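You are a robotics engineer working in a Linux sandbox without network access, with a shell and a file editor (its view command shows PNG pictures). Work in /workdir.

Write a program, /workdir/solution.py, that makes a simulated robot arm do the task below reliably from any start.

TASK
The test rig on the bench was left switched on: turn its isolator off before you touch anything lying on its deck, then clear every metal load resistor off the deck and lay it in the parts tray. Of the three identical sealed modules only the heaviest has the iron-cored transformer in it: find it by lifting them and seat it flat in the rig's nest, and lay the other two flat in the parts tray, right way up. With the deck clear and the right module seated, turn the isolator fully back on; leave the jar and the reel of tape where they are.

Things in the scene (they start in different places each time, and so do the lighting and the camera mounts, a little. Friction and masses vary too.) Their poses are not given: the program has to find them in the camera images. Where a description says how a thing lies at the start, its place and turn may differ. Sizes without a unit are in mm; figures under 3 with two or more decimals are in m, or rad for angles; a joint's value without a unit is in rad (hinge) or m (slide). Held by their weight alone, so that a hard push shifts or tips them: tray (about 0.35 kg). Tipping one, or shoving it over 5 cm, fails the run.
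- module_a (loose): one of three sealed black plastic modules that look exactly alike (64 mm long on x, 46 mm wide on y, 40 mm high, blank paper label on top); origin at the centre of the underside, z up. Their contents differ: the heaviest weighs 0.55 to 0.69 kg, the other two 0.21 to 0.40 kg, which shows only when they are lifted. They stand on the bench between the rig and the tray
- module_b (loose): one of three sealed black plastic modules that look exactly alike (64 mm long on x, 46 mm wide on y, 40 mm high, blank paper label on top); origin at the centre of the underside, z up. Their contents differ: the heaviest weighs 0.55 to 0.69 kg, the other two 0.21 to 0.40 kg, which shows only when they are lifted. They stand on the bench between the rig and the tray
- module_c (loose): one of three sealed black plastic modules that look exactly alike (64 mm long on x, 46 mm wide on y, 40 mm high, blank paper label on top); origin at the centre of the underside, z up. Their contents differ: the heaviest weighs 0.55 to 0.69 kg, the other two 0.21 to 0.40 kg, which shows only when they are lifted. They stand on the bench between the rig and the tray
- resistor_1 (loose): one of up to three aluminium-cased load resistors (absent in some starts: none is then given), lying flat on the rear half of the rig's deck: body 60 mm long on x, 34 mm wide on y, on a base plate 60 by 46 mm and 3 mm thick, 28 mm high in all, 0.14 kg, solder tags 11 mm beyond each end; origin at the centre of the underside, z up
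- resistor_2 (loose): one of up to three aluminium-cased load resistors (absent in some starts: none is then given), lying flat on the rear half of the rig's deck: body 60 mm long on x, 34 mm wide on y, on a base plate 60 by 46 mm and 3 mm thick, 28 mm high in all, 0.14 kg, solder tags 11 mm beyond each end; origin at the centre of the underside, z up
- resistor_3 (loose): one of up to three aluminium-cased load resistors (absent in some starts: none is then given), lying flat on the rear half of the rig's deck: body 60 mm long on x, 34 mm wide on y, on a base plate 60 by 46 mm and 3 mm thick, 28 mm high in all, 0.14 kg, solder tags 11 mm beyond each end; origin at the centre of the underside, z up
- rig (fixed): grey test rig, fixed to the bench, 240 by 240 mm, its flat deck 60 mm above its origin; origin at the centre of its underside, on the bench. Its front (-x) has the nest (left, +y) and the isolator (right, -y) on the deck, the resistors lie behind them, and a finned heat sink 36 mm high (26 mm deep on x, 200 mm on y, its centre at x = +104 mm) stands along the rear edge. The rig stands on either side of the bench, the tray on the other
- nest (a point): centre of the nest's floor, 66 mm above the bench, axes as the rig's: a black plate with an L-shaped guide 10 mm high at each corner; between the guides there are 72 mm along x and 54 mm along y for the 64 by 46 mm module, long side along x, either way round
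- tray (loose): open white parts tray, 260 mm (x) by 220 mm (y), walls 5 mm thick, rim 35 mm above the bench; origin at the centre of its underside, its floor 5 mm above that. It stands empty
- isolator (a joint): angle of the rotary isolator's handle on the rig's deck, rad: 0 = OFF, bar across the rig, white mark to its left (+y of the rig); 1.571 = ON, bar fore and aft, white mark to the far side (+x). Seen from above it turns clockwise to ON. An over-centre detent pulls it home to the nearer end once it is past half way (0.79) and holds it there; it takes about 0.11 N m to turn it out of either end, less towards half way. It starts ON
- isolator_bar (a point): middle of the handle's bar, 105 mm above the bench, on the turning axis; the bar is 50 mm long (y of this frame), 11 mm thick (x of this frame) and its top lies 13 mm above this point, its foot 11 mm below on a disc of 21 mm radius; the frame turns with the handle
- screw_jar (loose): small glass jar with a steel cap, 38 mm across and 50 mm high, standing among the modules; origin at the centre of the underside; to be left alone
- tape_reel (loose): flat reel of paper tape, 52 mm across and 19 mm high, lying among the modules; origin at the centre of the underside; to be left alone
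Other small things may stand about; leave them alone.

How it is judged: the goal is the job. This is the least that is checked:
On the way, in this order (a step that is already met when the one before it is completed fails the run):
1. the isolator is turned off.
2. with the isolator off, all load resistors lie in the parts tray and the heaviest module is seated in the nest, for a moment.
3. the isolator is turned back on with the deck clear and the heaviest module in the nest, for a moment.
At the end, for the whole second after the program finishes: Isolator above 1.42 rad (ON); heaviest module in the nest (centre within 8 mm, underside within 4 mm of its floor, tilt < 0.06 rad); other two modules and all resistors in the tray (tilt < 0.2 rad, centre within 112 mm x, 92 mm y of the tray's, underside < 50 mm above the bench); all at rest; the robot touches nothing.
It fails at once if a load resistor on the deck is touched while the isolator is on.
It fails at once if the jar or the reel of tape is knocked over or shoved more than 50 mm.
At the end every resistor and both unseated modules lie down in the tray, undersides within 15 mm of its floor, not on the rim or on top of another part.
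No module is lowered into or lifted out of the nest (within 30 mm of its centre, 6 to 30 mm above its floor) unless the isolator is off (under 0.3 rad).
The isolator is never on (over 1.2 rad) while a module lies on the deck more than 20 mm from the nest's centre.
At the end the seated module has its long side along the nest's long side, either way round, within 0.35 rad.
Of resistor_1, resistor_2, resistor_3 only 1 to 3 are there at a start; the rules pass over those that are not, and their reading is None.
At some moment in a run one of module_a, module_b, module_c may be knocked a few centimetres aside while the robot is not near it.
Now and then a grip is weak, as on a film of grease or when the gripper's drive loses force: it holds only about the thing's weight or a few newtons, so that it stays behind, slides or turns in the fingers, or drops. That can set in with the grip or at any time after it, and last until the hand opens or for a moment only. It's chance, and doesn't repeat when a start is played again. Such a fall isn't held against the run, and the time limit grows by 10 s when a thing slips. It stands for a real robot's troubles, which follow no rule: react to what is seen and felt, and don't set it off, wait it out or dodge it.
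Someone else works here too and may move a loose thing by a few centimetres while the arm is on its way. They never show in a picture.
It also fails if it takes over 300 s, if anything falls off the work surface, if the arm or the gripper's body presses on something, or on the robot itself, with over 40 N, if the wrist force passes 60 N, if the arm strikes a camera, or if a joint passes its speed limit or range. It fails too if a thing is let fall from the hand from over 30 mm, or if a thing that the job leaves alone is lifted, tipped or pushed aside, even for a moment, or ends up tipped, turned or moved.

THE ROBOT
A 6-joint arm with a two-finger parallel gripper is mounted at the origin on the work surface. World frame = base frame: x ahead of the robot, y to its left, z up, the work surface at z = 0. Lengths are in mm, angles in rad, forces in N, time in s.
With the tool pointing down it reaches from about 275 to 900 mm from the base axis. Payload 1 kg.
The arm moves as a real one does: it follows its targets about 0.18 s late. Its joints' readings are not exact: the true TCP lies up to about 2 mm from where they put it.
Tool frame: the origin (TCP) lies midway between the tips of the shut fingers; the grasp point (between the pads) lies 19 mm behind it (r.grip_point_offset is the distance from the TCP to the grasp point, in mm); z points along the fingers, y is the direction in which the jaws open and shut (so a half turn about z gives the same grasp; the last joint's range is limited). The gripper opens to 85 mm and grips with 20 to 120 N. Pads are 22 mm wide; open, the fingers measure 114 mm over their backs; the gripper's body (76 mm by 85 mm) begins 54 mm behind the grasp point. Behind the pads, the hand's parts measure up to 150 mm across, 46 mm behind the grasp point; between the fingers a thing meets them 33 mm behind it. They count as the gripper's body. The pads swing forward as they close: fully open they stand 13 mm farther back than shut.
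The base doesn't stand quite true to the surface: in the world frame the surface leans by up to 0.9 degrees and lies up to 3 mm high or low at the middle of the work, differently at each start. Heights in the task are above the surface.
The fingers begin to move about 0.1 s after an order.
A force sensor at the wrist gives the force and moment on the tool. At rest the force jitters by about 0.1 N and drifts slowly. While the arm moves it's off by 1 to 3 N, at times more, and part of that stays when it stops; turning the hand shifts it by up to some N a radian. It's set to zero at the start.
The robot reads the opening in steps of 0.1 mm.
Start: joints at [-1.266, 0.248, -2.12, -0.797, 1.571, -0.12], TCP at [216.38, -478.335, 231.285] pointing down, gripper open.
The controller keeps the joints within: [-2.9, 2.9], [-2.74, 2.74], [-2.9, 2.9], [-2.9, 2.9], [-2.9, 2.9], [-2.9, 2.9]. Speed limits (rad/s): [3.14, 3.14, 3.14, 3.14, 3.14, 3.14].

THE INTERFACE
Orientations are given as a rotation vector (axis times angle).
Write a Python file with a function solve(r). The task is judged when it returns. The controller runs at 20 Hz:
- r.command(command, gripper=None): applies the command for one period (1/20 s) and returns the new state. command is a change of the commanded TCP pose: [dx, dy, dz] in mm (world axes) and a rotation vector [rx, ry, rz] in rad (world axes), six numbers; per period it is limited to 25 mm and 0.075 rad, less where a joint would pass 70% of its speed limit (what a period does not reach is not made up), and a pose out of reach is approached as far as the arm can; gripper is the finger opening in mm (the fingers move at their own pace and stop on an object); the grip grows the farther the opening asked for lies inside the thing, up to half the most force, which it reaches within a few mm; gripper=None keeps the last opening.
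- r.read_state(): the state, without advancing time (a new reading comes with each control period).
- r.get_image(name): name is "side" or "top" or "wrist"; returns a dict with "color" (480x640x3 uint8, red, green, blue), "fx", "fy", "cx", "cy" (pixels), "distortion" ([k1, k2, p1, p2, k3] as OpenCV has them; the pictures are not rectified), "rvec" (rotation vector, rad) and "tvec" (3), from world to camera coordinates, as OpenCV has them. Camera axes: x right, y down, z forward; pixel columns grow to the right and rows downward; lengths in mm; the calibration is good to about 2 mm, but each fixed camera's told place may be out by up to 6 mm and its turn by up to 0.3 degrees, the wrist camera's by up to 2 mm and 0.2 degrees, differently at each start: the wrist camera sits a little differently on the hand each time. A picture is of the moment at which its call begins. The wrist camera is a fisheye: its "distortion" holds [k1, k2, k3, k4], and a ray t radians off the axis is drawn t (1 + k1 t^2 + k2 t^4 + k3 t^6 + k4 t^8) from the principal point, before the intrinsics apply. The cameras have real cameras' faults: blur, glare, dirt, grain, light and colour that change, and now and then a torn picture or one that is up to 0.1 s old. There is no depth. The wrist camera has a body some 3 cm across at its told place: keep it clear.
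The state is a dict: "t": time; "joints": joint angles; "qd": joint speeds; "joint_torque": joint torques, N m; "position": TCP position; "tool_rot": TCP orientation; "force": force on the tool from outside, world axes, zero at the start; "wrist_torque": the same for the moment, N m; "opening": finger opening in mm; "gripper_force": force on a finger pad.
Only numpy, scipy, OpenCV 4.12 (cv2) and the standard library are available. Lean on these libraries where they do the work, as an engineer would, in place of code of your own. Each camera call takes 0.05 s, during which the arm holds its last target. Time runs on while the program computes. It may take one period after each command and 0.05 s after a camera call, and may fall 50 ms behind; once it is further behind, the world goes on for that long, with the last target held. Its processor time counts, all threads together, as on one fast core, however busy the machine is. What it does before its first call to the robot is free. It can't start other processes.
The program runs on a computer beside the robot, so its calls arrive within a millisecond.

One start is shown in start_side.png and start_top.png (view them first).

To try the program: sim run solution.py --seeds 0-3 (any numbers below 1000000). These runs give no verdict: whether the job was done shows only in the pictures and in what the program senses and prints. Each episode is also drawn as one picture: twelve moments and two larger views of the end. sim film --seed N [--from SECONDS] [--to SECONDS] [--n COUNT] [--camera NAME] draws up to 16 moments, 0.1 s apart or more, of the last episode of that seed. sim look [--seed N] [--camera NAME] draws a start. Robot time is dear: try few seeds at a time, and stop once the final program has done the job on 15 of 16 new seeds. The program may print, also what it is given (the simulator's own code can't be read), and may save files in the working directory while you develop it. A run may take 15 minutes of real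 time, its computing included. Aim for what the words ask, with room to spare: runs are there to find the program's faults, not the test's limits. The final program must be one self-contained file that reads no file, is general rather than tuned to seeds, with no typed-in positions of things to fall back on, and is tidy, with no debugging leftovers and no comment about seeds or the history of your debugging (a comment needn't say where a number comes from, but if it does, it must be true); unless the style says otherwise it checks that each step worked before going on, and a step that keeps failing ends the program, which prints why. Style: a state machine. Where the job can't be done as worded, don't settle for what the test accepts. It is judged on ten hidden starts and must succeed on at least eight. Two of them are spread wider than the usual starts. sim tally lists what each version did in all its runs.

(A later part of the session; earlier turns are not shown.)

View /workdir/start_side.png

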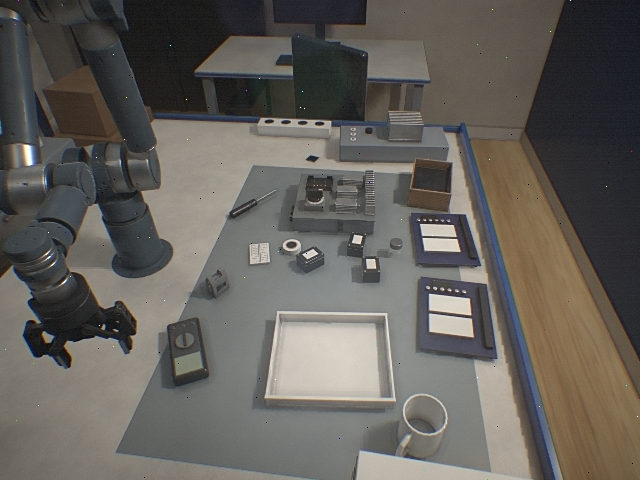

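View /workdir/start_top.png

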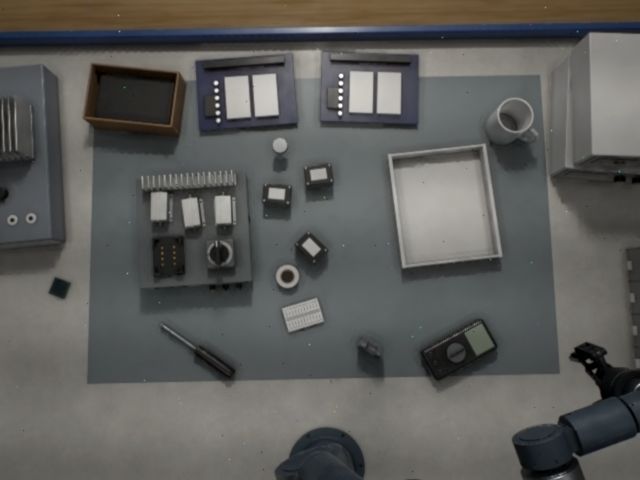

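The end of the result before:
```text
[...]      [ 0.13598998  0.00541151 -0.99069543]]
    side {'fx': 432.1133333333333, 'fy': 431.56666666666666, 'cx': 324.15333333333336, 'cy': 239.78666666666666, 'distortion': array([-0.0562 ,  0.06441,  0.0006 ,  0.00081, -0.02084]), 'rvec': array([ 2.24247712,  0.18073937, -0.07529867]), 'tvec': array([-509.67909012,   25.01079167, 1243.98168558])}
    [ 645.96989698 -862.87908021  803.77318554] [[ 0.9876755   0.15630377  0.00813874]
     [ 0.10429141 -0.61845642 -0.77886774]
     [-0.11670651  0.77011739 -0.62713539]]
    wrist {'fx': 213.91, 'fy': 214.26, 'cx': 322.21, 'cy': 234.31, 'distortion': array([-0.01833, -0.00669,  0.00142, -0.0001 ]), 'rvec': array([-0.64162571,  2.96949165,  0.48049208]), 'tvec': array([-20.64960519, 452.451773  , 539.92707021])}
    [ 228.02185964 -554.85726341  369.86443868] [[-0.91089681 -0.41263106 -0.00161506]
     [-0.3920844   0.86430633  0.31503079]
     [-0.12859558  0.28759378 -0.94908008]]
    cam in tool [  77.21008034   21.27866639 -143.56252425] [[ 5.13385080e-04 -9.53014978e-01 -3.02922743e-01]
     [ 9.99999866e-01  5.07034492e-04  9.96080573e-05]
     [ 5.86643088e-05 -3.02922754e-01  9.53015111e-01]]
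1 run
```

```bash
cd /workdir; cat > probe1.py <<'E'
import numpy as np, pickle, time, os
from scipy.spatial.transform import Rotation as Ro
def down(y): return Ro.from_euler('z',y)*Ro.from_euler('x',np.pi)
def solve(r):
    log=[];ims=[]
    s=r.read_state(); P=[s['position'].copy(),Ro.from_rotvec(s['tool_rot'])]
    def step(d=np.zeros(6),g=None):
        s=r.command(d,g); s['cmd']=P[0].copy(); log.append(s); return s
    def move(p,yaw,v=300,g=None):
        d=np.array(p)-P[0]; w=(down(yaw)*P[1].inv()).as_rotvec()
        n=int(max(np.linalg.norm(d)/v*1.875,np.linalg.norm(w)/1.3*1.875,.5)*20)
        u=np.linspace(0,1,n+1); u=np.diff(10*u**3-15*u**4+6*u**5)
        for k in u:
            P[0]=P[0]+d*k; step(np.r_[d*k,w*k],g)
        P[1]=down(yaw)
        for i in range(14): s=step()
        print(np.round(s['position']-p,2), np.round((Ro.from_rotvec(s['tool_rot'])*P[1].inv()).as_rotvec(),4), np.round(s['force'],2), np.round(s['joints'],2))
    def snap(n):
        im=r.get_image(n); im['name']=n; im['state']=r.read_state(); ims.append(im)
    snap('top');snap('top');snap('side')
    move([520,-300,230],0,400); snap('wrist')
    move([520,0,200],0); snap('wrist')
    move([520,0,140],0,g=50); snap('wrist');snap('side')
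    move([520,300,200],0,g=85); snap('wrist')
    move([520,300,160],0); snap('wrist')
    move([580,300,160],1.57); snap('wrist');snap('top')
    k=len(os.listdir('data'))
    pickle.dump((log,ims),open(f'data/p1_{int(ims[0]["tvec"][0]*100)}.pk','wb')); print(int(ims[0]["tvec"][0]*100))
E
sim run probe1.py --seeds 0-2; ls data
```

```text
seed 0: ran (14.7 s)
  peaks (forces smoothed over 0.04 s; joint_speed as a share of its limit): {'wrist_N': 1.14, 'joint_speed': 0.42}
  printed:
    [ 1.28 -4.42  3.98] [-0.0016 -0.0128 -0.0002] [-3.8  -1.38 -0.01] [-0.64  0.39 -1.89 -0.73  1.58 -0.64]
    [ 1.36 -4.4   3.98] [-0.0015 -0.0128 -0.0002] [-3.62 -1.53 -0.2 ] [-0.13  0.3  -2.18 -0.92  1.57 -0.13]
    [ 1.47 -4.32  4.17] [-0.0016 -0.0132  0.    ] [-3.48 -1.28  0.17] [-0.13  0.45 -2.23 -1.13  1.57 -0.13]
    [ 1.35 -4.43  3.93] [-0.0017 -0.0127 -0.0002] [-3.59 -1.67 -0.18] [ 0.41  0.44 -1.94 -0.82  1.56  0.41]
    [ 1.42 -4.31  4.12] [-0.0016 -0.013  -0.    ] [-3.45 -1.6   0.26] [ 0.41  0.52 -1.97 -0.93  1.56  0.41]
    [ 1.32 -4.37  3.84] [ 0.0127 -0.0015 -0.    ] [-2.69 -6.41 -0.38] [ 0.37  0.61 -1.79 -0.84  1.58 -1.2 ]
    1465
seed 1: ran (14.7 s)
  peaks (forces smoothed over 0.04 s; joint_speed as a share of its limit): {'wrist_N': 1.13, 'joint_speed': 0.42}
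  printed:
    [ 1.47 -4.78  6.92] [-0.0022 -0.0184 -0.0001] [0.77 2.46 0.  ] [-0.64  0.39 -1.89 -0.73  1.58 -0.64]
    [ 1.55 -4.75  6.92] [-0.0021 -0.0184 -0.    ] [ 0.81  2.61 -0.24] [-0.13  0.29 -2.18 -0.92  1.57 -0.13]
    [ 1.66 -4.68  7.12] [-0.0022 -0.0188  0.0001] [ 0.63  2.32 -0.21] [-0.13  0.44 -2.23 -1.13  1.57 -0.13]
    [ 1.54 -4.79  6.88] [-0.0023 -0.0184 -0.    ] [ 0.83  2.38 -0.04] [ 0.41  0.43 -1.94 -0.82  1.56  0.41]
    [ 1.61 -4.67  7.06] [-0.0022 -0.0187  0.0001] [0.92 2.31 0.12] [ 0.41  0.51 -1.97 -0.93  1.56  0.41]
    [ 1.51 -4.73  6.78] [ 0.0183 -0.0021  0.0001] [-2.11  4.3   0.23] [ 0.37  0.6  -1.8  -0.83  1.59 -1.2 ]
    3634
seed 2: ran (14.7 s)
  peaks (forces smoothed over 0.04 s; joint_speed as a share of its limit): {'wrist_N': 1.11, 'joint_speed': 0.42}
  printed:
    [ 1.38 -4.83  6.91] [-0.0023 -0.0184 -0.0002] [-0.38  0.82 -0.05] [-0.64  0.39 -1.89 -0.73  1.58 -0.64]
    [ 1.45 -4.81  6.92] [-0.0022 -0.0184 -0.0002] [ 0.12  0.7  -0.02] [-0.13  0.29 -2.18 -0.92  1.57 -0.13]
    [ 1.56 -4.73  7.11] [-0.0023 -0.0188 -0.    ] [-0.11  1.15  0.16] [-0.13  0.44 -2.23 -1.13  1.57 -0.13]
    [ 1.45 -4.84  6.87] [-0.0024 -0.0184 -0.0002] [ 0.13  0.48 -0.13] [ 0.41  0.43 -1.94 -0.82  1.56  0.41]
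    [ 1.52 -4.73  7.06] [-0.0023 -0.0187 -0.0001] [-0.01  0.67 -0.17] [ 0.41  0.51 -1.98 -0.93  1.56  0.41]
    [ 1.42 -4.78  6.77] [ 0.0183 -0.0022 -0.0001] [-1.59  0.99  0.15] [ 0.37  0.6  -1.8  -0.83  1.59 -1.2 ]
    334
seed 0 drawn, picture: /workdir/pics/film_4_0.png
seed 1 drawn, picture: /workdir/pics/film_4_1.png
seed 2 drawn, picture: /workdir/pics/film_4_2.png
3 run
p1_1465.pk
p1_334.pk
p1_3634.pk
```

```bash
cd /workdir; python3 -c "
import cv2,numpy as np,pickle
np.set_printoptions(precision=2,suppress=True,linewidth=150)
for n in [1465,3634,334]:
  log,ims=pickle.load(open(f'data/p1_{n}.pk','rb'))
  I=[i['color'][...,::-1] for i in ims if i['name']=='wrist']
  cv2.imwrite(f'm{n}.png',np.vstack([np.hstack(I[0:2]),np.hstack(I[2:4]),np.hstack(I[4:6])]))
for s in log[:140:2]: print(round(s['t'],2),s['position']-s['cmd'],s['force'],s['wrist_torque'],s['joint_torque'])
"
```

View /workdir/m1465.png

View /workdir/m3634.png

```text
0.2 [-0.19  0.23 -0.39] [-0.33  0.1  -0.89] [ 0.02  0.01 -0.  ] [ -0.26 -20.93  12.04  -3.44   0.    -0.01]
0.3 [-1.96 -1.28  0.14] [-0.02 -0.36  0.14] [-0.01  0.01 -0.  ] [  1.54 -21.4   12.16  -3.53  -0.01  -0.03]
0.4 [-8.19 -4.64 -0.23] [-0.77 -0.37 -0.51] [-0.02  0.04  0.  ] [  6.81 -29.14  15.16  -4.75   0.07  -0.32]
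0.5 [-16.53 -10.3    0.75] [-0.61 -0.49 -0.62] [-0.    0.04 -0.  ] [  7.61 -28.86  16.05  -5.08   0.15  -0.24]
0.6 [-25.96 -17.94   3.21] [-1.59 -0.08  0.05] [-0.03  0.06  0.01] [  8.48 -27.5   14.86  -4.85   0.32  -0.28]
0.7 [-35.76 -25.09   4.72] [0.96 0.06 0.88] [-0.03  0.04 -0.01] [  8.82 -26.99  12.98  -4.87   0.58  -0.33]
0.8 [-44.97 -30.96   5.01] [-1.17 -0.56  2.62] [-0.01  0.04  0.  ] [  9.15 -26.58  14.37  -4.84   0.5   -0.34]
0.9 [-52.7  -34.6    4.71] [ 0.98 -1.74  0.21] [-0.    0.05 -0.  ] [  8.84 -13.61  17.28  -4.53   0.51  -0.34]
1.0 [-56.6  -38.49   7.16] [0.06 0.95 2.36] [-0.03  0.03  0.01] [ 8.03 -9.9  16.14 -3.2   0.5  -0.34]
1.1 [-57.48 -39.97   7.78] [ 0.62 -0.21  1.07] [ 0.02  0.02 -0.01] [  7.17 -11.65  17.12  -1.54   0.44  -0.29]
1.2 [-55.26 -38.83   7.86] [-1.76 -0.33 -0.39] [ 0.02  0.01 -0.  ] [  5.92 -12.5   17.02  -1.66   0.44  -0.34]
1.3 [-49.91 -35.61   7.81] [ 0.85 -2.08 -0.91] [ 0.02 -0.   -0.01] [  4.93 -14.    16.86  -1.63   0.42  -0.3 ]
1.4 [-41.83 -30.7    7.82] [ 2.08 -1.34 -2.63] [ 0.03 -0.03 -0.  ] [  3.85 -15.72  16.55  -1.74   0.45  -0.29]
1.5 [-31.89 -24.58   7.81] [ 1.68 -0.08 -1.55] [ 0.03 -0.03 -0.02] [  3.09 -17.45  16.16  -1.72   0.46  -0.3 ]
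1.6 [-21.21 -18.02   7.82] [ 0.9   2.47 -0.67] [ 0.03 -0.02  0.01] [  2.58 -18.8   15.88  -1.73   0.43  -0.22]
1.7 [-11.31 -11.96   7.74] [ 0.92  0.6  -0.71] [ 0.04 -0.03 -0.  ] [  2.13 -19.32  15.66  -1.75   0.36  -0.21]
1.8 [-4.11 -7.76  7.35] [ 0.06  1.23 -0.22] [ 0.04 -0.   -0.01] [  2.66 -19.99  15.68  -1.79   0.41  -0.32]
1.9 [-0.68 -5.9   7.14] [-0.18  0.79  0.8 ] [ 0.01  0.01 -0.  ] [  3.55 -19.45  16.09  -1.79   0.46  -0.25]
2.0 [ 0.5  -5.37  7.07] [-0.41  1.17 -0.37] [ 0.01  0.01 -0.01] [  4.22 -18.89  16.36  -1.83   0.49  -0.29]
2.1 [ 0.92 -5.2   7.04] [-0.05  0.66 -0.08] [0.02 0.02 0.  ] [  4.46 -18.72  16.46  -1.74   0.48  -0.25]
2.2 [ 1.13 -5.08  7.  ] [-0.32  0.8  -0.07] [ 0.01  0.02 -0.01] [  4.49 -18.64  16.55  -1.78   0.44  -0.27]
2.3 [ 1.25 -4.97  6.96] [-0.07  0.85 -0.03] [-0.    0.02 -0.  ] [  4.5  -18.67  16.41  -1.75   0.46  -0.31]
2.4 [ 1.33 -4.89  6.93] [-0.31  0.79  0.15] [ 0.    0.01 -0.  ] [  4.48 -18.65  16.45  -1.81   0.52  -0.25]
2.5 [ 1.38 -4.83  6.91] [-0.38  0.82 -0.05] [ 0.02  0.02 -0.  ] [  4.48 -18.63  16.49  -1.84   0.44  -0.21]
2.65 [ 1.42 -5.22  6.94] [-0.18  0.89 -0.09] [ 0.    0.03 -0.  ] [  4.52 -18.64  16.48  -1.75   0.46  -0.36]
2.75 [ 1.5  -7.84  7.22] [-0.14  0.95 -0.26] [-0.01  0.03  0.  ] [  4.93 -20.68  14.74  -2.     0.42  -0.06]
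2.85 [  2.1  -13.5    7.88] [-0.58  0.81 -0.12] [-0.01  0.01 -0.01] [  5.66 -28.72   8.4   -3.17   0.49   0.28]
2.95 [  1.6  -20.34   6.87] [-0.33 -0.26  0.21] [-0.02  0.01 -0.  ] [  6.46 -35.6    8.11  -5.17   0.44   0.3 ]
3.05 [  1.17 -28.06   7.14] [-0.06 -0.82  0.17] [-0.03  0.02  0.01] [  6.88 -35.39   8.61  -5.07   0.43   0.32]
3.15 [  1.73 -36.41   9.34] [ 0.67 -0.24  0.93] [-0.03  0.02  0.  ] [  7.13 -33.38   7.88  -4.98   0.26   0.38]
3.25 [  1.8  -43.6   10.44] [-1.04 -0.03  0.1 ] [-0.03  0.04  0.  ] [  7.36 -32.98   8.19  -5.02  -0.     0.25]
3.35 [  2.06 -49.53  11.4 ] [ 0.91 -0.92  1.18] [-0.02  0.02  0.01] [  7.28 -31.85   8.1   -5.01  -0.19   0.26]
3.45 [  2.31 -53.64  12.01] [-0.6   1.53  0.44] [-0.03  0.02  0.01] [  7.18 -30.8    8.27  -5.06  -0.45   0.35]
3.55 [  2.45 -55.66  12.37] [0.99 1.2  0.04] [-0.01  0.03 -0.01] [  6.9  -29.75   8.4   -5.03  -0.4    0.32]
3.65 [  2.52 -55.29  12.46] [ 0.21 -0.97 -0.  ] [ 0.01  0.01 -0.  ] [  6.42 -28.81   8.49  -5.01  -0.47   0.26]
3.75 [  2.51 -52.57  12.28] [-0.52  1.25  0.89] [ 0.02  0.01 -0.01] [  5.79 -28.05   8.63  -4.99  -0.44   0.31]
3.85 [  2.41 -47.68  11.85] [-1.22  1.12  2.27] [0.02 0.02 0.  ] [  5.1  -27.76   8.65  -5.04  -0.56   0.31]
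3.95 [  2.25 -40.99  11.21] [1.12 1.78 0.64] [ 0.03  0.01 -0.01] [  4.39 -27.81   8.42  -4.98  -0.54   0.29]
4.05 [  2.03 -33.03  10.45] [ 2.12  0.25 -1.47] [0.05 0.02 0.  ] [  3.74 -26.03   8.36  -4.93  -0.49   0.29]
4.15 [  1.94 -24.53  10.25] [-1.36  1.71  0.34] [0.05 0.02 0.  ] [  3.13 -20.84   8.25  -4.95  -0.52   0.33]
4.25 [  1.97 -16.83  10.31] [0.19 1.49 0.02] [0.04 0.02 0.  ] [  3.   -12.84   8.17  -4.88  -0.49   0.25]
4.35 [  2.05 -10.63   9.8 ] [-0.53  1.27 -0.31] [0.04 0.01 0.  ] [  3.05 -13.38   7.86  -4.84  -0.52   0.29]
4.45 [ 1.65 -6.94  8.41] [-0.12  1.5  -0.03] [0.03 0.03 0.01] [  3.49 -14.36   8.06  -4.9   -0.5    0.24]
4.55 [ 1.61 -5.63  7.73] [-0.05  1.   -0.08] [ 0.02  0.01 -0.01] [  4.2  -14.2    7.85  -4.92  -0.45   0.29]
4.65 [ 1.55 -5.23  7.33] [0.13 0.6  0.1 ] [-0.    0.03  0.  ] [  4.45 -14.24   7.87  -4.93  -0.46   0.36]
4.75 [ 1.51 -5.06  7.12] [-0.17  0.83  0.06] [0.02 0.01 0.01] [  4.5  -14.2    7.77  -4.87  -0.5    0.31]
4.85 [ 1.48 -4.96  7.01] [ 0.11  0.84 -0.15] [ 0.01  0.02 -0.  ] [  4.55 -14.07   7.85  -4.94  -0.49   0.26]
4.95 [ 1.47 -4.88  6.96] [-0.17  0.94 -0.03] [0.01 0.02 0.  ] [  4.49 -14.09   7.83  -4.92  -0.55   0.33]
5.05 [ 1.46 -4.83  6.93] [-0.24  0.81  0.17] [0.   0.01 0.  ] [  4.53 -14.09   7.85  -4.91  -0.5    0.31]
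5.2 [ 1.45 -4.78  7.42] [-0.    1.07 -0.19] [ 0.    0.03 -0.01] [  4.51 -14.02   7.75  -4.94  -0.51   0.23]
5.3 [ 1.7  -4.78 16.6 ] [-0.19  0.98  0.  ] [0.   0.02 0.  ] [  4.46 -10.42   7.04  -5.13  -0.47   0.28]
5.4 [ 2.61 -4.83 33.15] [-0.51  1.94  1.17] [-0.01  0.02  0.  ] [ 4.28 -4.32  5.47 -5.23 -0.48  0.29]
5.5 [ 2.67 -4.84 39.99] [-1.95  0.72  0.3 ] [0.01 0.01 0.  ] [ 4.31 -7.52  5.98 -5.29 -0.52  0.26]
5.6 [ 1.87 -4.8  30.07] [-0.58  2.57  0.45] [ 0.01  0.02 -0.01] [  4.28 -17.67   7.04  -5.18  -0.53   0.24]
5.7 [ 0.7  -4.67 14.96] [ 0.41  0.88 -1.07] [ 0.    0.04 -0.02] [  4.22 -24.68   7.42  -5.11  -0.5    0.26]
5.8 [ 0.88 -4.67  8.73] [ 0.08  0.8  -0.66] [ 0.01  0.03 -0.01] [  4.27 -21.61   6.55  -4.99  -0.51   0.26]
5.9 [ 1.8  -4.77  7.98] [-0.03  0.66  0.12] [0.   0.01 0.01] [  4.19 -17.59   5.68  -4.8   -0.48   0.24]
6.0 [ 1.88 -4.77  7.75] [-0.15  0.87 -0.05] [-0.    0.01  0.  ] [  4.18 -16.74   5.74  -4.95  -0.47   0.27]
6.1 [ 1.8  -4.76  7.56] [-0.16  1.    0.08] [ 0.    0.02 -0.01] [  4.04 -16.6    5.63  -4.97  -0.49   0.27]
6.2 [ 1.69 -4.75  7.35] [ 0.17  1.05 -0.07] [0.01 0.02 0.  ] [  4.03 -16.59   5.63  -4.93  -0.49   0.21]
6.3 [ 1.6  -4.74  7.18] [ 0.2   0.78 -0.16] [0.01 0.03 0.01] [  3.85 -16.64   5.72  -4.86  -0.52   0.31]
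6.5 [ 1.5  -4.77  6.97] [-0.21  0.61 -0.22] [0.01 0.02 0.  ] [  3.79 -16.64   5.6   -4.91  -0.51   0.31]
6.6 [ 1.46 -6.02  6.67] [-0.43  0.57 -0.07] [ 0.03  0.03 -0.  ] [  4.74 -16.75   5.73  -4.86  -0.48   0.26]
6.7 [ 1.5  -9.81  5.85] [ 0.23  0.73 -0.29] [ 0.    0.02 -0.01] [  5.55 -19.53   5.85  -4.48  -0.42   0.21]
6.8 [  1.51 -15.67   4.17] [ 0.97  0.89 -0.18] [-0.01  0.01  0.  ] [  6.35 -27.76   6.76  -3.08  -0.53   0.32]
6.9 [  1.2  -22.98   1.67] [-0.16  0.04  0.32] [-0.04  0.   -0.  ] [  7.2  -33.71   9.31  -1.64  -0.49   0.33]
7.0 [ -0.04 -30.63  -0.51] [ 0.96  0.16 -0.3 ] [-0.03  0.03  0.  ] [  7.51 -32.26  13.3   -1.72  -0.39   0.23]
7.1 [  0.26 -38.25  -1.46] [0.25 0.71 0.64] [-0.03  0.02 -0.  ] [  7.66 -31.54  12.96  -1.73  -0.45   0.23]
7.2 [  0.84 -45.07  -2.24] [ 0.81 -0.21  0.12] [-0.01  0.02  0.  ] [  7.62 -31.06  13.22  -1.56  -0.4    0.36]
7.3 [  0.81 -50.5   -3.45] [0.66 0.24 1.18] [-0.03  0.01 -0.01] [  7.42 -30.93  13.78  -1.61  -0.42   0.3 ]
```

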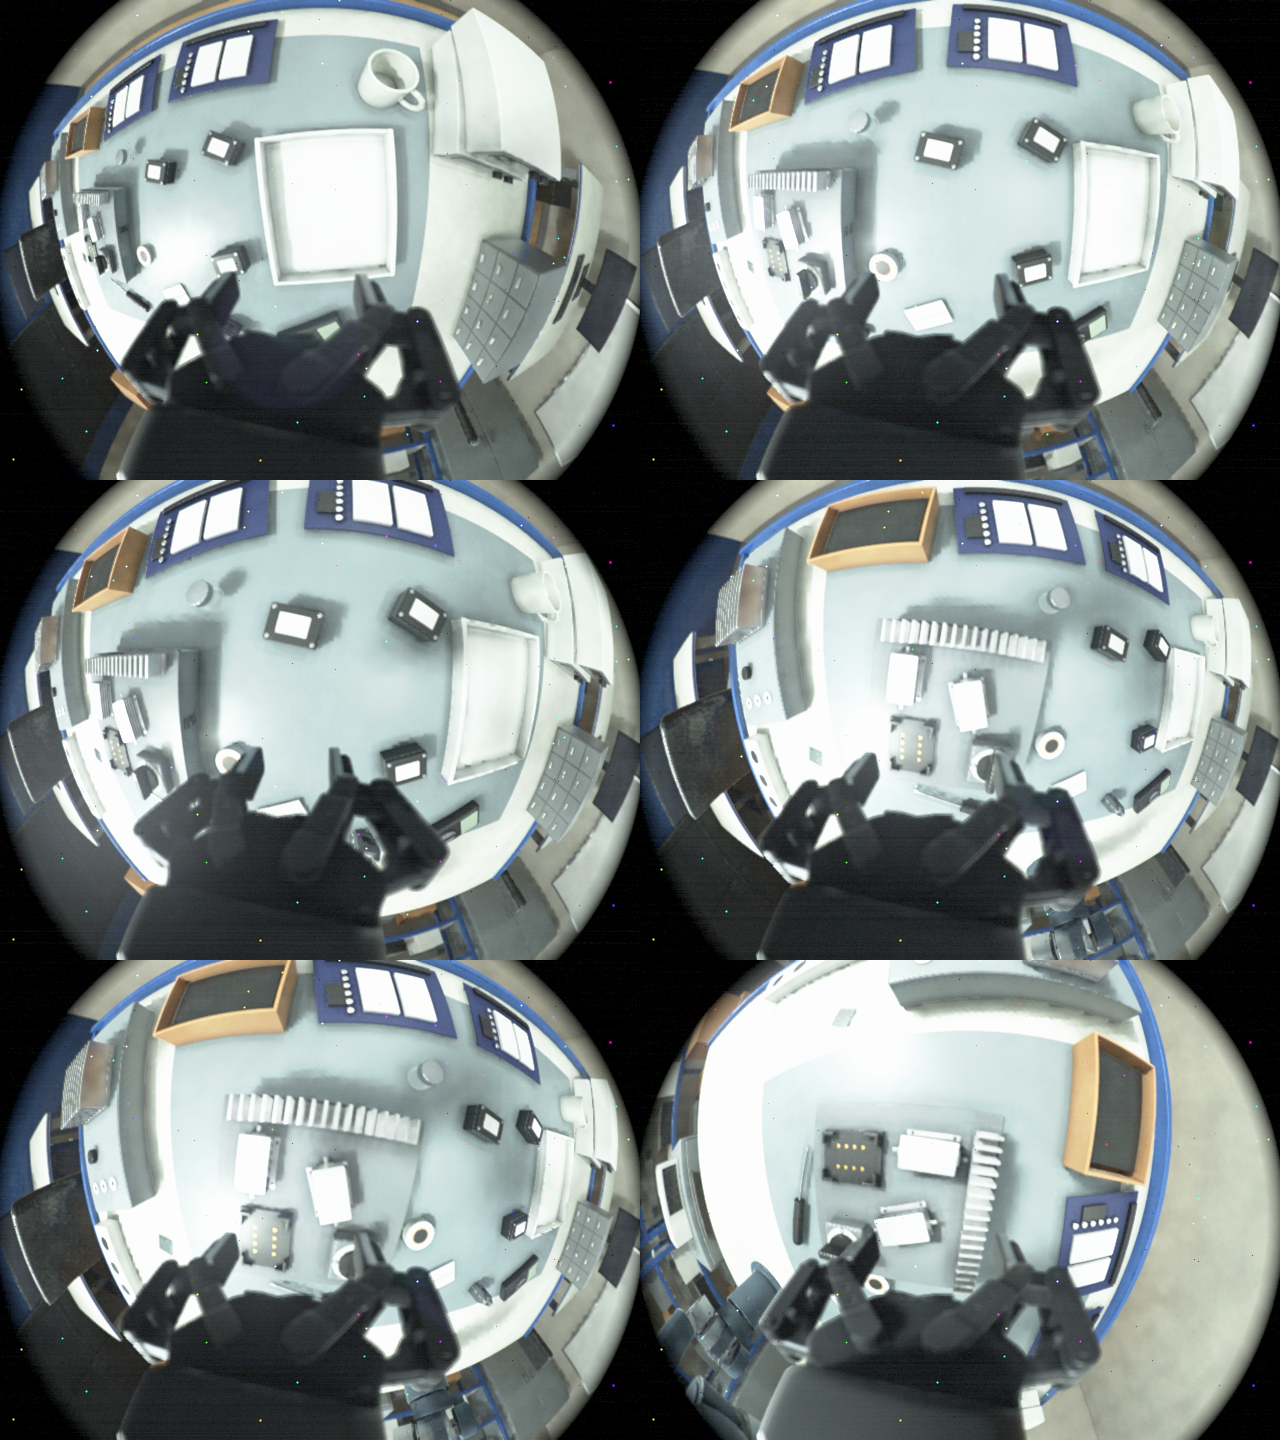

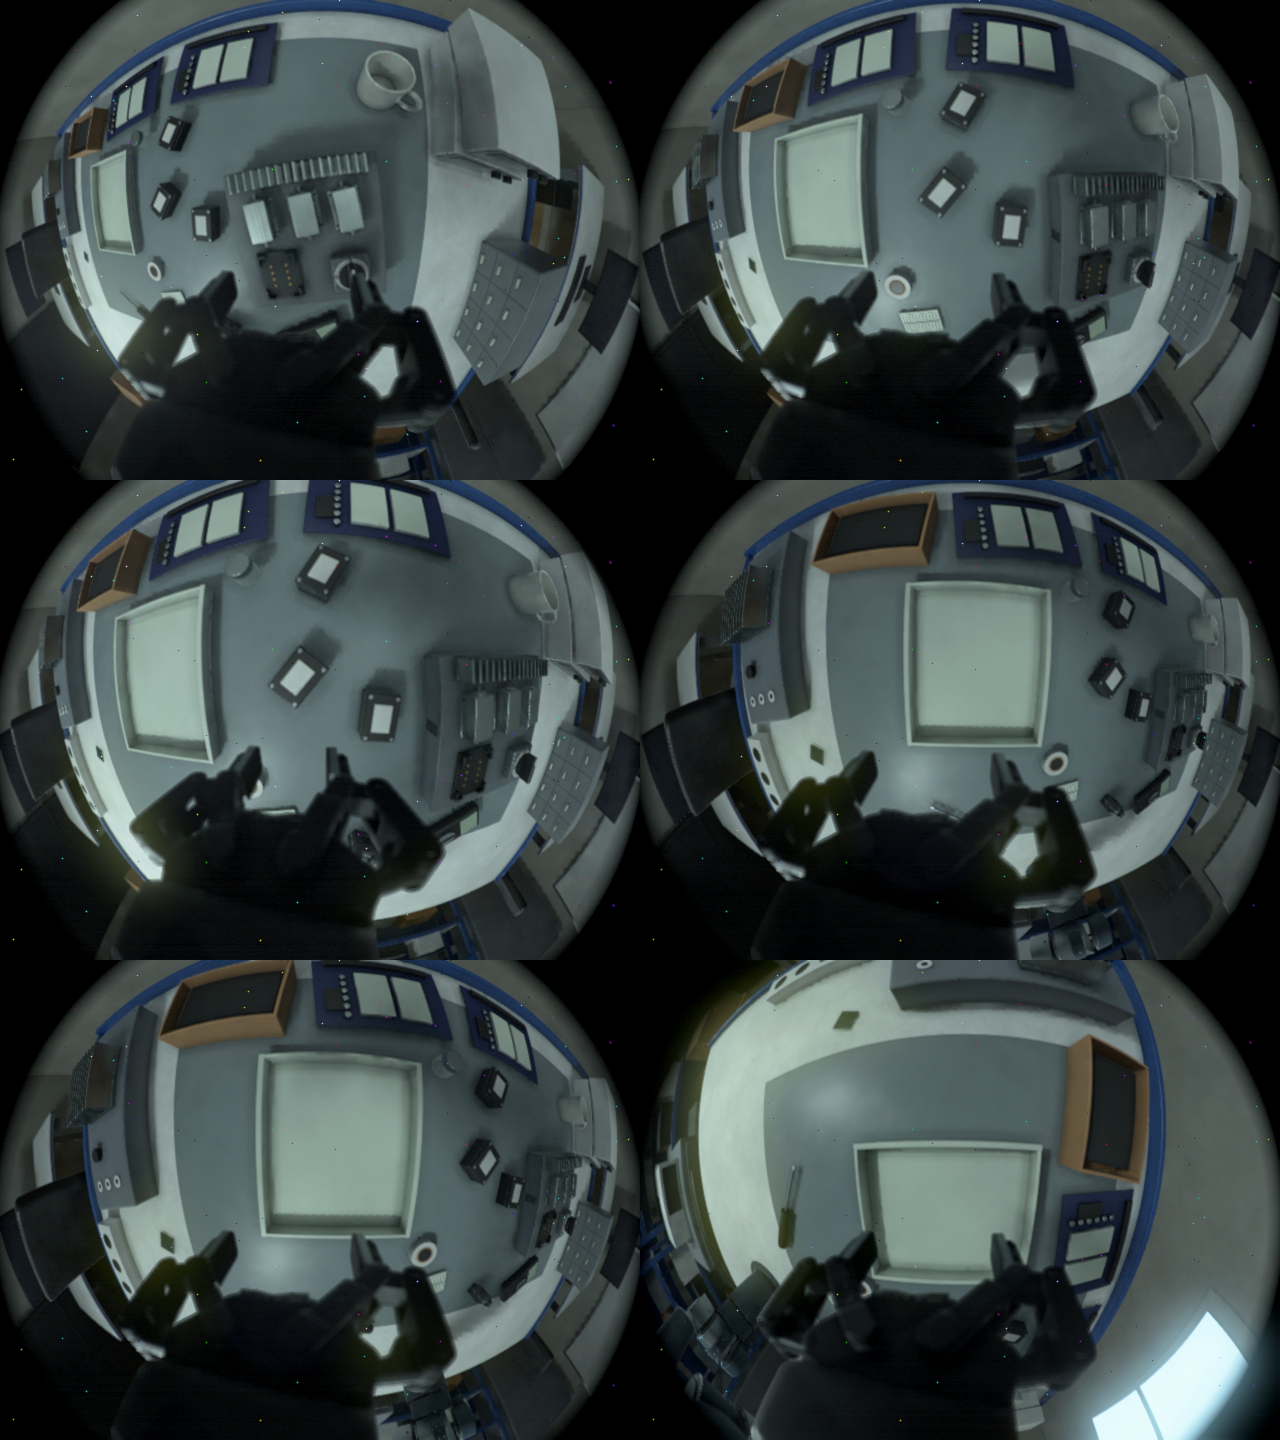

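```bash
cd /workdir; cat > lib0.py <<'E'
import cv2,numpy as np,pickle
from scipy.spatial.transform import Rotation as Ro
def project(im,P):
    R=Ro.from_rotvec(im['rvec']).as_matrix(); X=P@R.T+im['tvec']; k=im['distortion']
    if len(k)==4:
        r=np.hypot(X[...,0],X[...,1])+1e-9; t=np.arctan2(r,X[...,2]); t2=t*t
        s=t*(1+t2*(k[0]+t2*(k[1]+t2*(k[2]+t2*k[3]))))/r; x=X[...,0]*s;y=X[...,1]*s
    else:
        x=X[...,0]/X[...,2];y=X[...,1]/X[...,2]; r2=x*x+y*y; s=1+r2*(k[0]+r2*(k[1]+r2*k[4])); x,y=x*s,y*s
    return np.stack([x*im['fx']+im['cx'],y*im['fy']+im['cy']],-1)
def ortho(im,c,z,half,res,yaw=0):
    a=np.arange(-half,half+res/2,res); U,V=np.meshgrid(a,-a); C,S=np.cos(yaw),np.sin(yaw)
    P=np.stack([c[0]+C*U-S*V,c[1]+S*U+C*V,U*0+z],-1); m=project(im,P).astype(np.float32)
    return cv2.remap(im['color'],m[...,0],m[...,1],cv2.INTER_CUBIC)[...,::-1].copy()
E
python3 -c "
from lib0 import *
log,ims=pickle.load(open('data/p1_1465.pk','rb'))
a=[ortho(ims[i],(550,300),z,160,.5) for i,z in[(0,66),(9,66)]]
log,ims=pickle.load(open('data/p1_334.pk','rb'))
b=[ortho(ims[i],(550,300),z,160,.5) for i,z in[(8,66),(9,66)]]
cv2.imwrite('m.png',np.vstack([np.hstack(a),np.hstack(b)]))
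"
```

View /workdir/m.png

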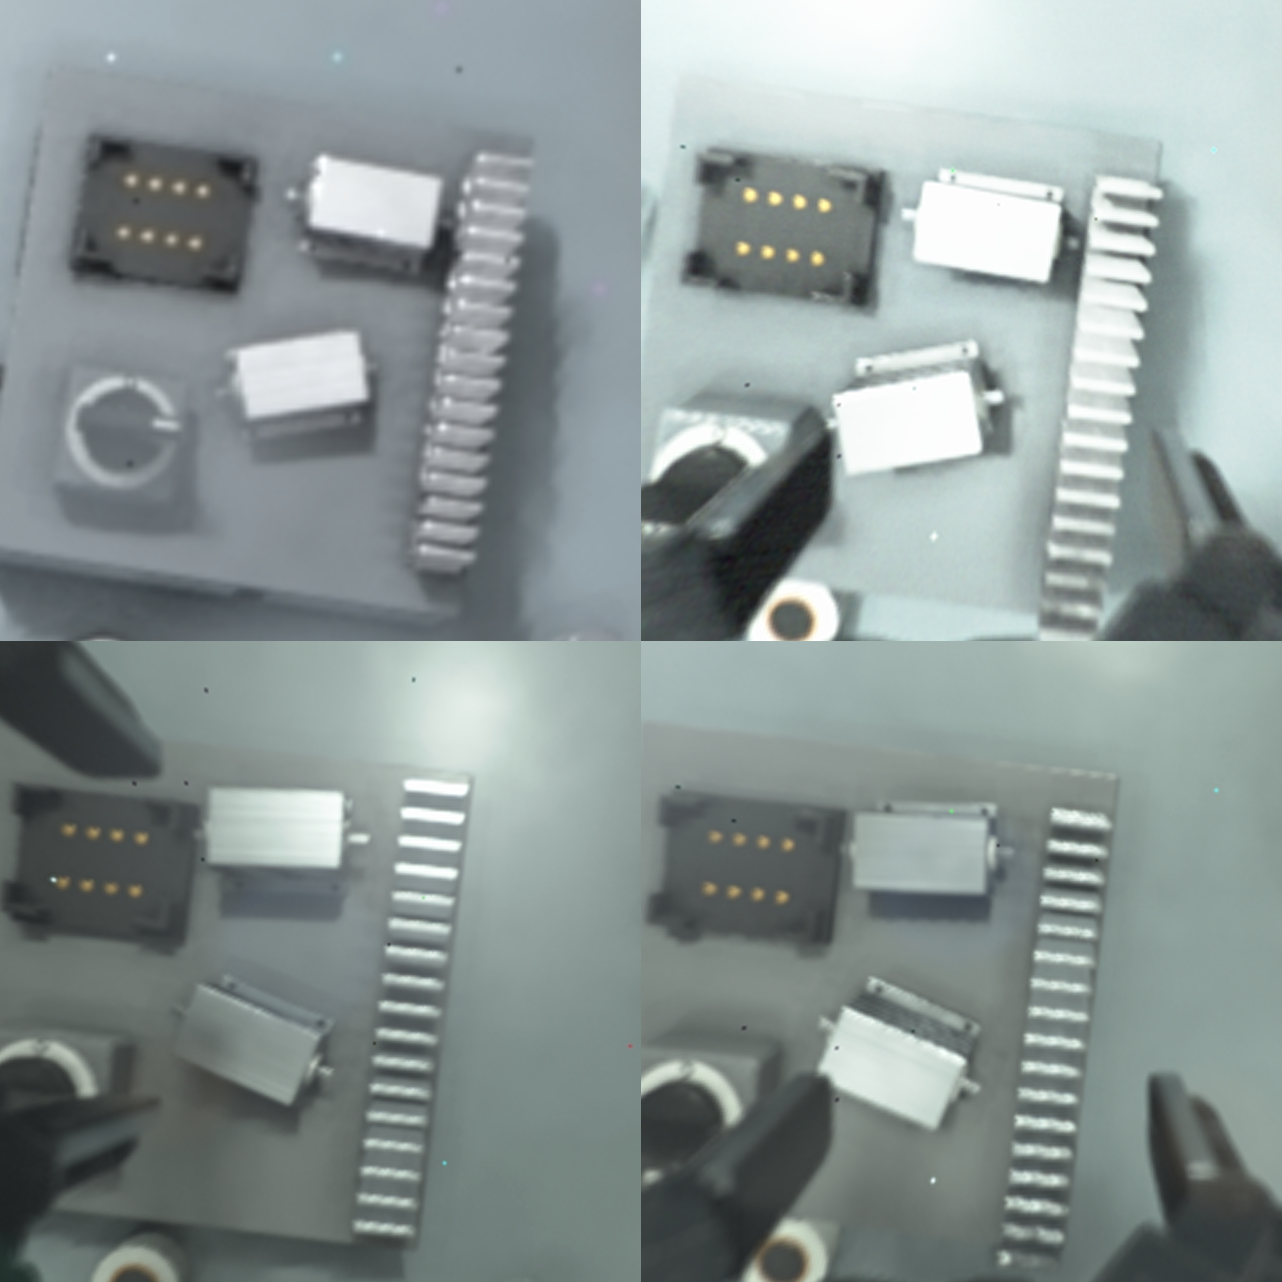

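```bash
cd /workdir; cat > probe2.py <<'E'
import numpy as np, pickle, time, os
from scipy.spatial.transform import Rotation as Ro
def down(y): return Ro.from_euler('z',y)*Ro.from_euler('x',np.pi)
def solve(r):
    log=[];ims=[]
    for i in range(20):
        s=r.command(np.zeros(6)); print(np.round(s['position'],2),end='')
    P=[s['position'].copy(),Ro.from_rotvec(s['tool_rot'])]
    def step(d=np.zeros(6),g=None):
        s=r.command(d,g); s['cmd']=P[0].copy(); log.append(s); return s
    def move(p,yaw,v=300,g=None):
        d=np.array(p)-P[0]; w=(down(yaw)*P[1].inv()).as_rotvec()
        n=int(max(np.linalg.norm(d)/v*1.875,np.linalg.norm(w)/1.3*1.875,.5)*20)
        u=np.linspace(0,1,n+1); u=np.diff(10*u**3-15*u**4+6*u**5)
        for k in u:
            P[0]=P[0]+d*k; step(np.r_[d*k,w*k],g)
        P[1]=down(yaw)
        for i in range(12): s=step()
        print(np.round(s['position']-p,2), np.round((Ro.from_rotvec(s['tool_rot'])*P[1].inv()).as_rotvec(),4), np.round(s['force'],2), np.round(s['joints'],2))
    def snap(n):
        for k in range(3):
            im=r.get_image(n); im['name']=n; im['state']=r.read_state(); ims.append(im)
    def cam(x,y,z,yaw):
        c,s=np.cos(yaw),np.sin(yaw); move([x-77*c-21*s,y-77*s+21*c,z],yaw); snap('wrist')
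    snap('top')
    move([480,-200,230],0,400)
    cam(600,0,100,0); cam(650,-50,80,0); move([480,150,170],0)
    cam(428,238,145,0);cam(428,238,145,1.57);cam(441,350,145,1.57);cam(441,350,145,0);cam(441,300,145,-1.3);cam(540,290,145,-1.3);cam(560,290,145,0)
    pickle.dump((log,ims),open(f'data/p2.pk','wb'))
E
sim run probe2.py --seeds 2; python3 -c "
from lib0 import *
log,ims=pickle.load(open('data/p2.pk','rb'))
for i in range(0,len(ims),3): ims[i]['color']=np.mean([m['color'] for m in ims[i:i+3]],0).astype(np.uint8)
ims=ims[::3]
a=[ortho(ims[i],c,z,80,.25) for i,c,z in[(3,(428,238),92),(4,(428,238),92),(5,(441,350),66),(6,(428,238),92)]]
cv2.imwrite('m.png',np.vstack([np.hstack(a[:2]),np.hstack(a[2:])]))
a=[ortho(ims[i],c,z,160,.5) for i,c,z in[(1,(600,0),40),(2,(650,0),40),(8,(520,290),88),(9,(520,290),88)]]
cv2.imwrite('m2.png',np.vstack([np.hstack(a[:2]),np.hstack(a[2:])]))
"
```

View /workdir/m.png

View /workdir/m2.png

```text
seed 2: ran (26.2 s, 0.05 s of it while the program computed)
  peaks (forces smoothed over 0.04 s; joint_speed as a share of its limit): {'wrist_N': 1.46, 'joint_speed': 0.48}
  printed:
    [ 214.79 -473.24  223.91][ 215.   -473.74  224.61][ 214.96 -473.69  224.53][ 214.83 -473.3   224.01][ 214.94 -473.62  224.43][ 214.97 -473.72  224.57][ 214.86 -473.38  224.12][ 214.91 -473.54  224.32][ 214.97 -473.7   224.55][ 214.88 -473.47  224.23][ 214.89 -473.49  224.26][ 214.96 -473.67  224.5 ][ 214.9  -473.53  224.31][ 214.89 -473.47  224.24][ 214.94 -473.63  224.45][ 214.92 -473.57  224.36][ 214.89 -473.48  224.25][ 214.93 -473.59  224.4 ][ 214.93 -473.58  224.39][ 214.89 -473.5   224.27][ 1.38 -4.94  7.01] [-0.0024 -0.0187 -0.0003] [-0.05  0.69  0.12] [-0.53  0.23 -2.13 -0.81  1.58 -0.53]
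    [ 1.51 -4.93  7.1 ] [-0.0023 -0.0188 -0.0003] [-0.13  0.71  0.25] [-0.09  0.56 -2.24 -1.25  1.57 -0.09]
    [ 1.52 -4.65  7.21] [-0.0027 -0.0191  0.0003] [-0.02  0.91 -0.24] [-0.17  0.67 -2.09 -1.21  1.57 -0.17]
    [ 1.47 -4.96  6.89] [-0.0023 -0.0184 -0.0003] [ 0.17  0.51 -0.12] [ 0.17  0.34 -2.26 -1.05  1.57  0.17]
    [ 1.65 -4.94  7.13] [-0.0022 -0.0189 -0.0004] [ 0.27  1.08 -0.09] [ 0.48  0.31 -2.48 -1.24  1.56  0.49]
    [ 1.3  -4.88  6.56] [ 0.0184 -0.0014 -0.    ] [-1.5   0.85 -0.1 ] [ 0.21  0.31 -2.47 -1.21  1.59 -1.36]
    [ 1.51 -5.03  7.06] [ 0.0189 -0.0022 -0.0005] [-1.49  1.12  0.25] [ 0.43  0.4  -2.29 -1.13  1.59 -1.14]
    [ 1.49 -4.86  6.98] [-0.0023 -0.0186 -0.0001] [-0.21  0.76 -0.21] [ 0.67  0.42 -2.24 -1.1   1.56  0.67]
    [ 1.44 -4.88  6.88] [-0.0189 -0.0027 -0.    ] [-0.25 -0.06 -0.12] [ 0.6   0.51 -2.03 -0.96  1.55  1.9 ]
    [ 1.16 -4.56  7.04] [-0.018  -0.0024  0.0002] [-0.14 -0.4  -0.01] [ 0.5   0.63 -1.79 -0.84  1.55  1.8 ]
    [ 1.51 -4.85  6.97] [-0.0025 -0.0186 -0.    ] [ 0.19  0.83 -0.11] [ 0.46  0.51 -2.07 -1.02  1.56  0.46]
seed 2 drawn, picture: /workdir/pics/film_5_2.png
1 run
```

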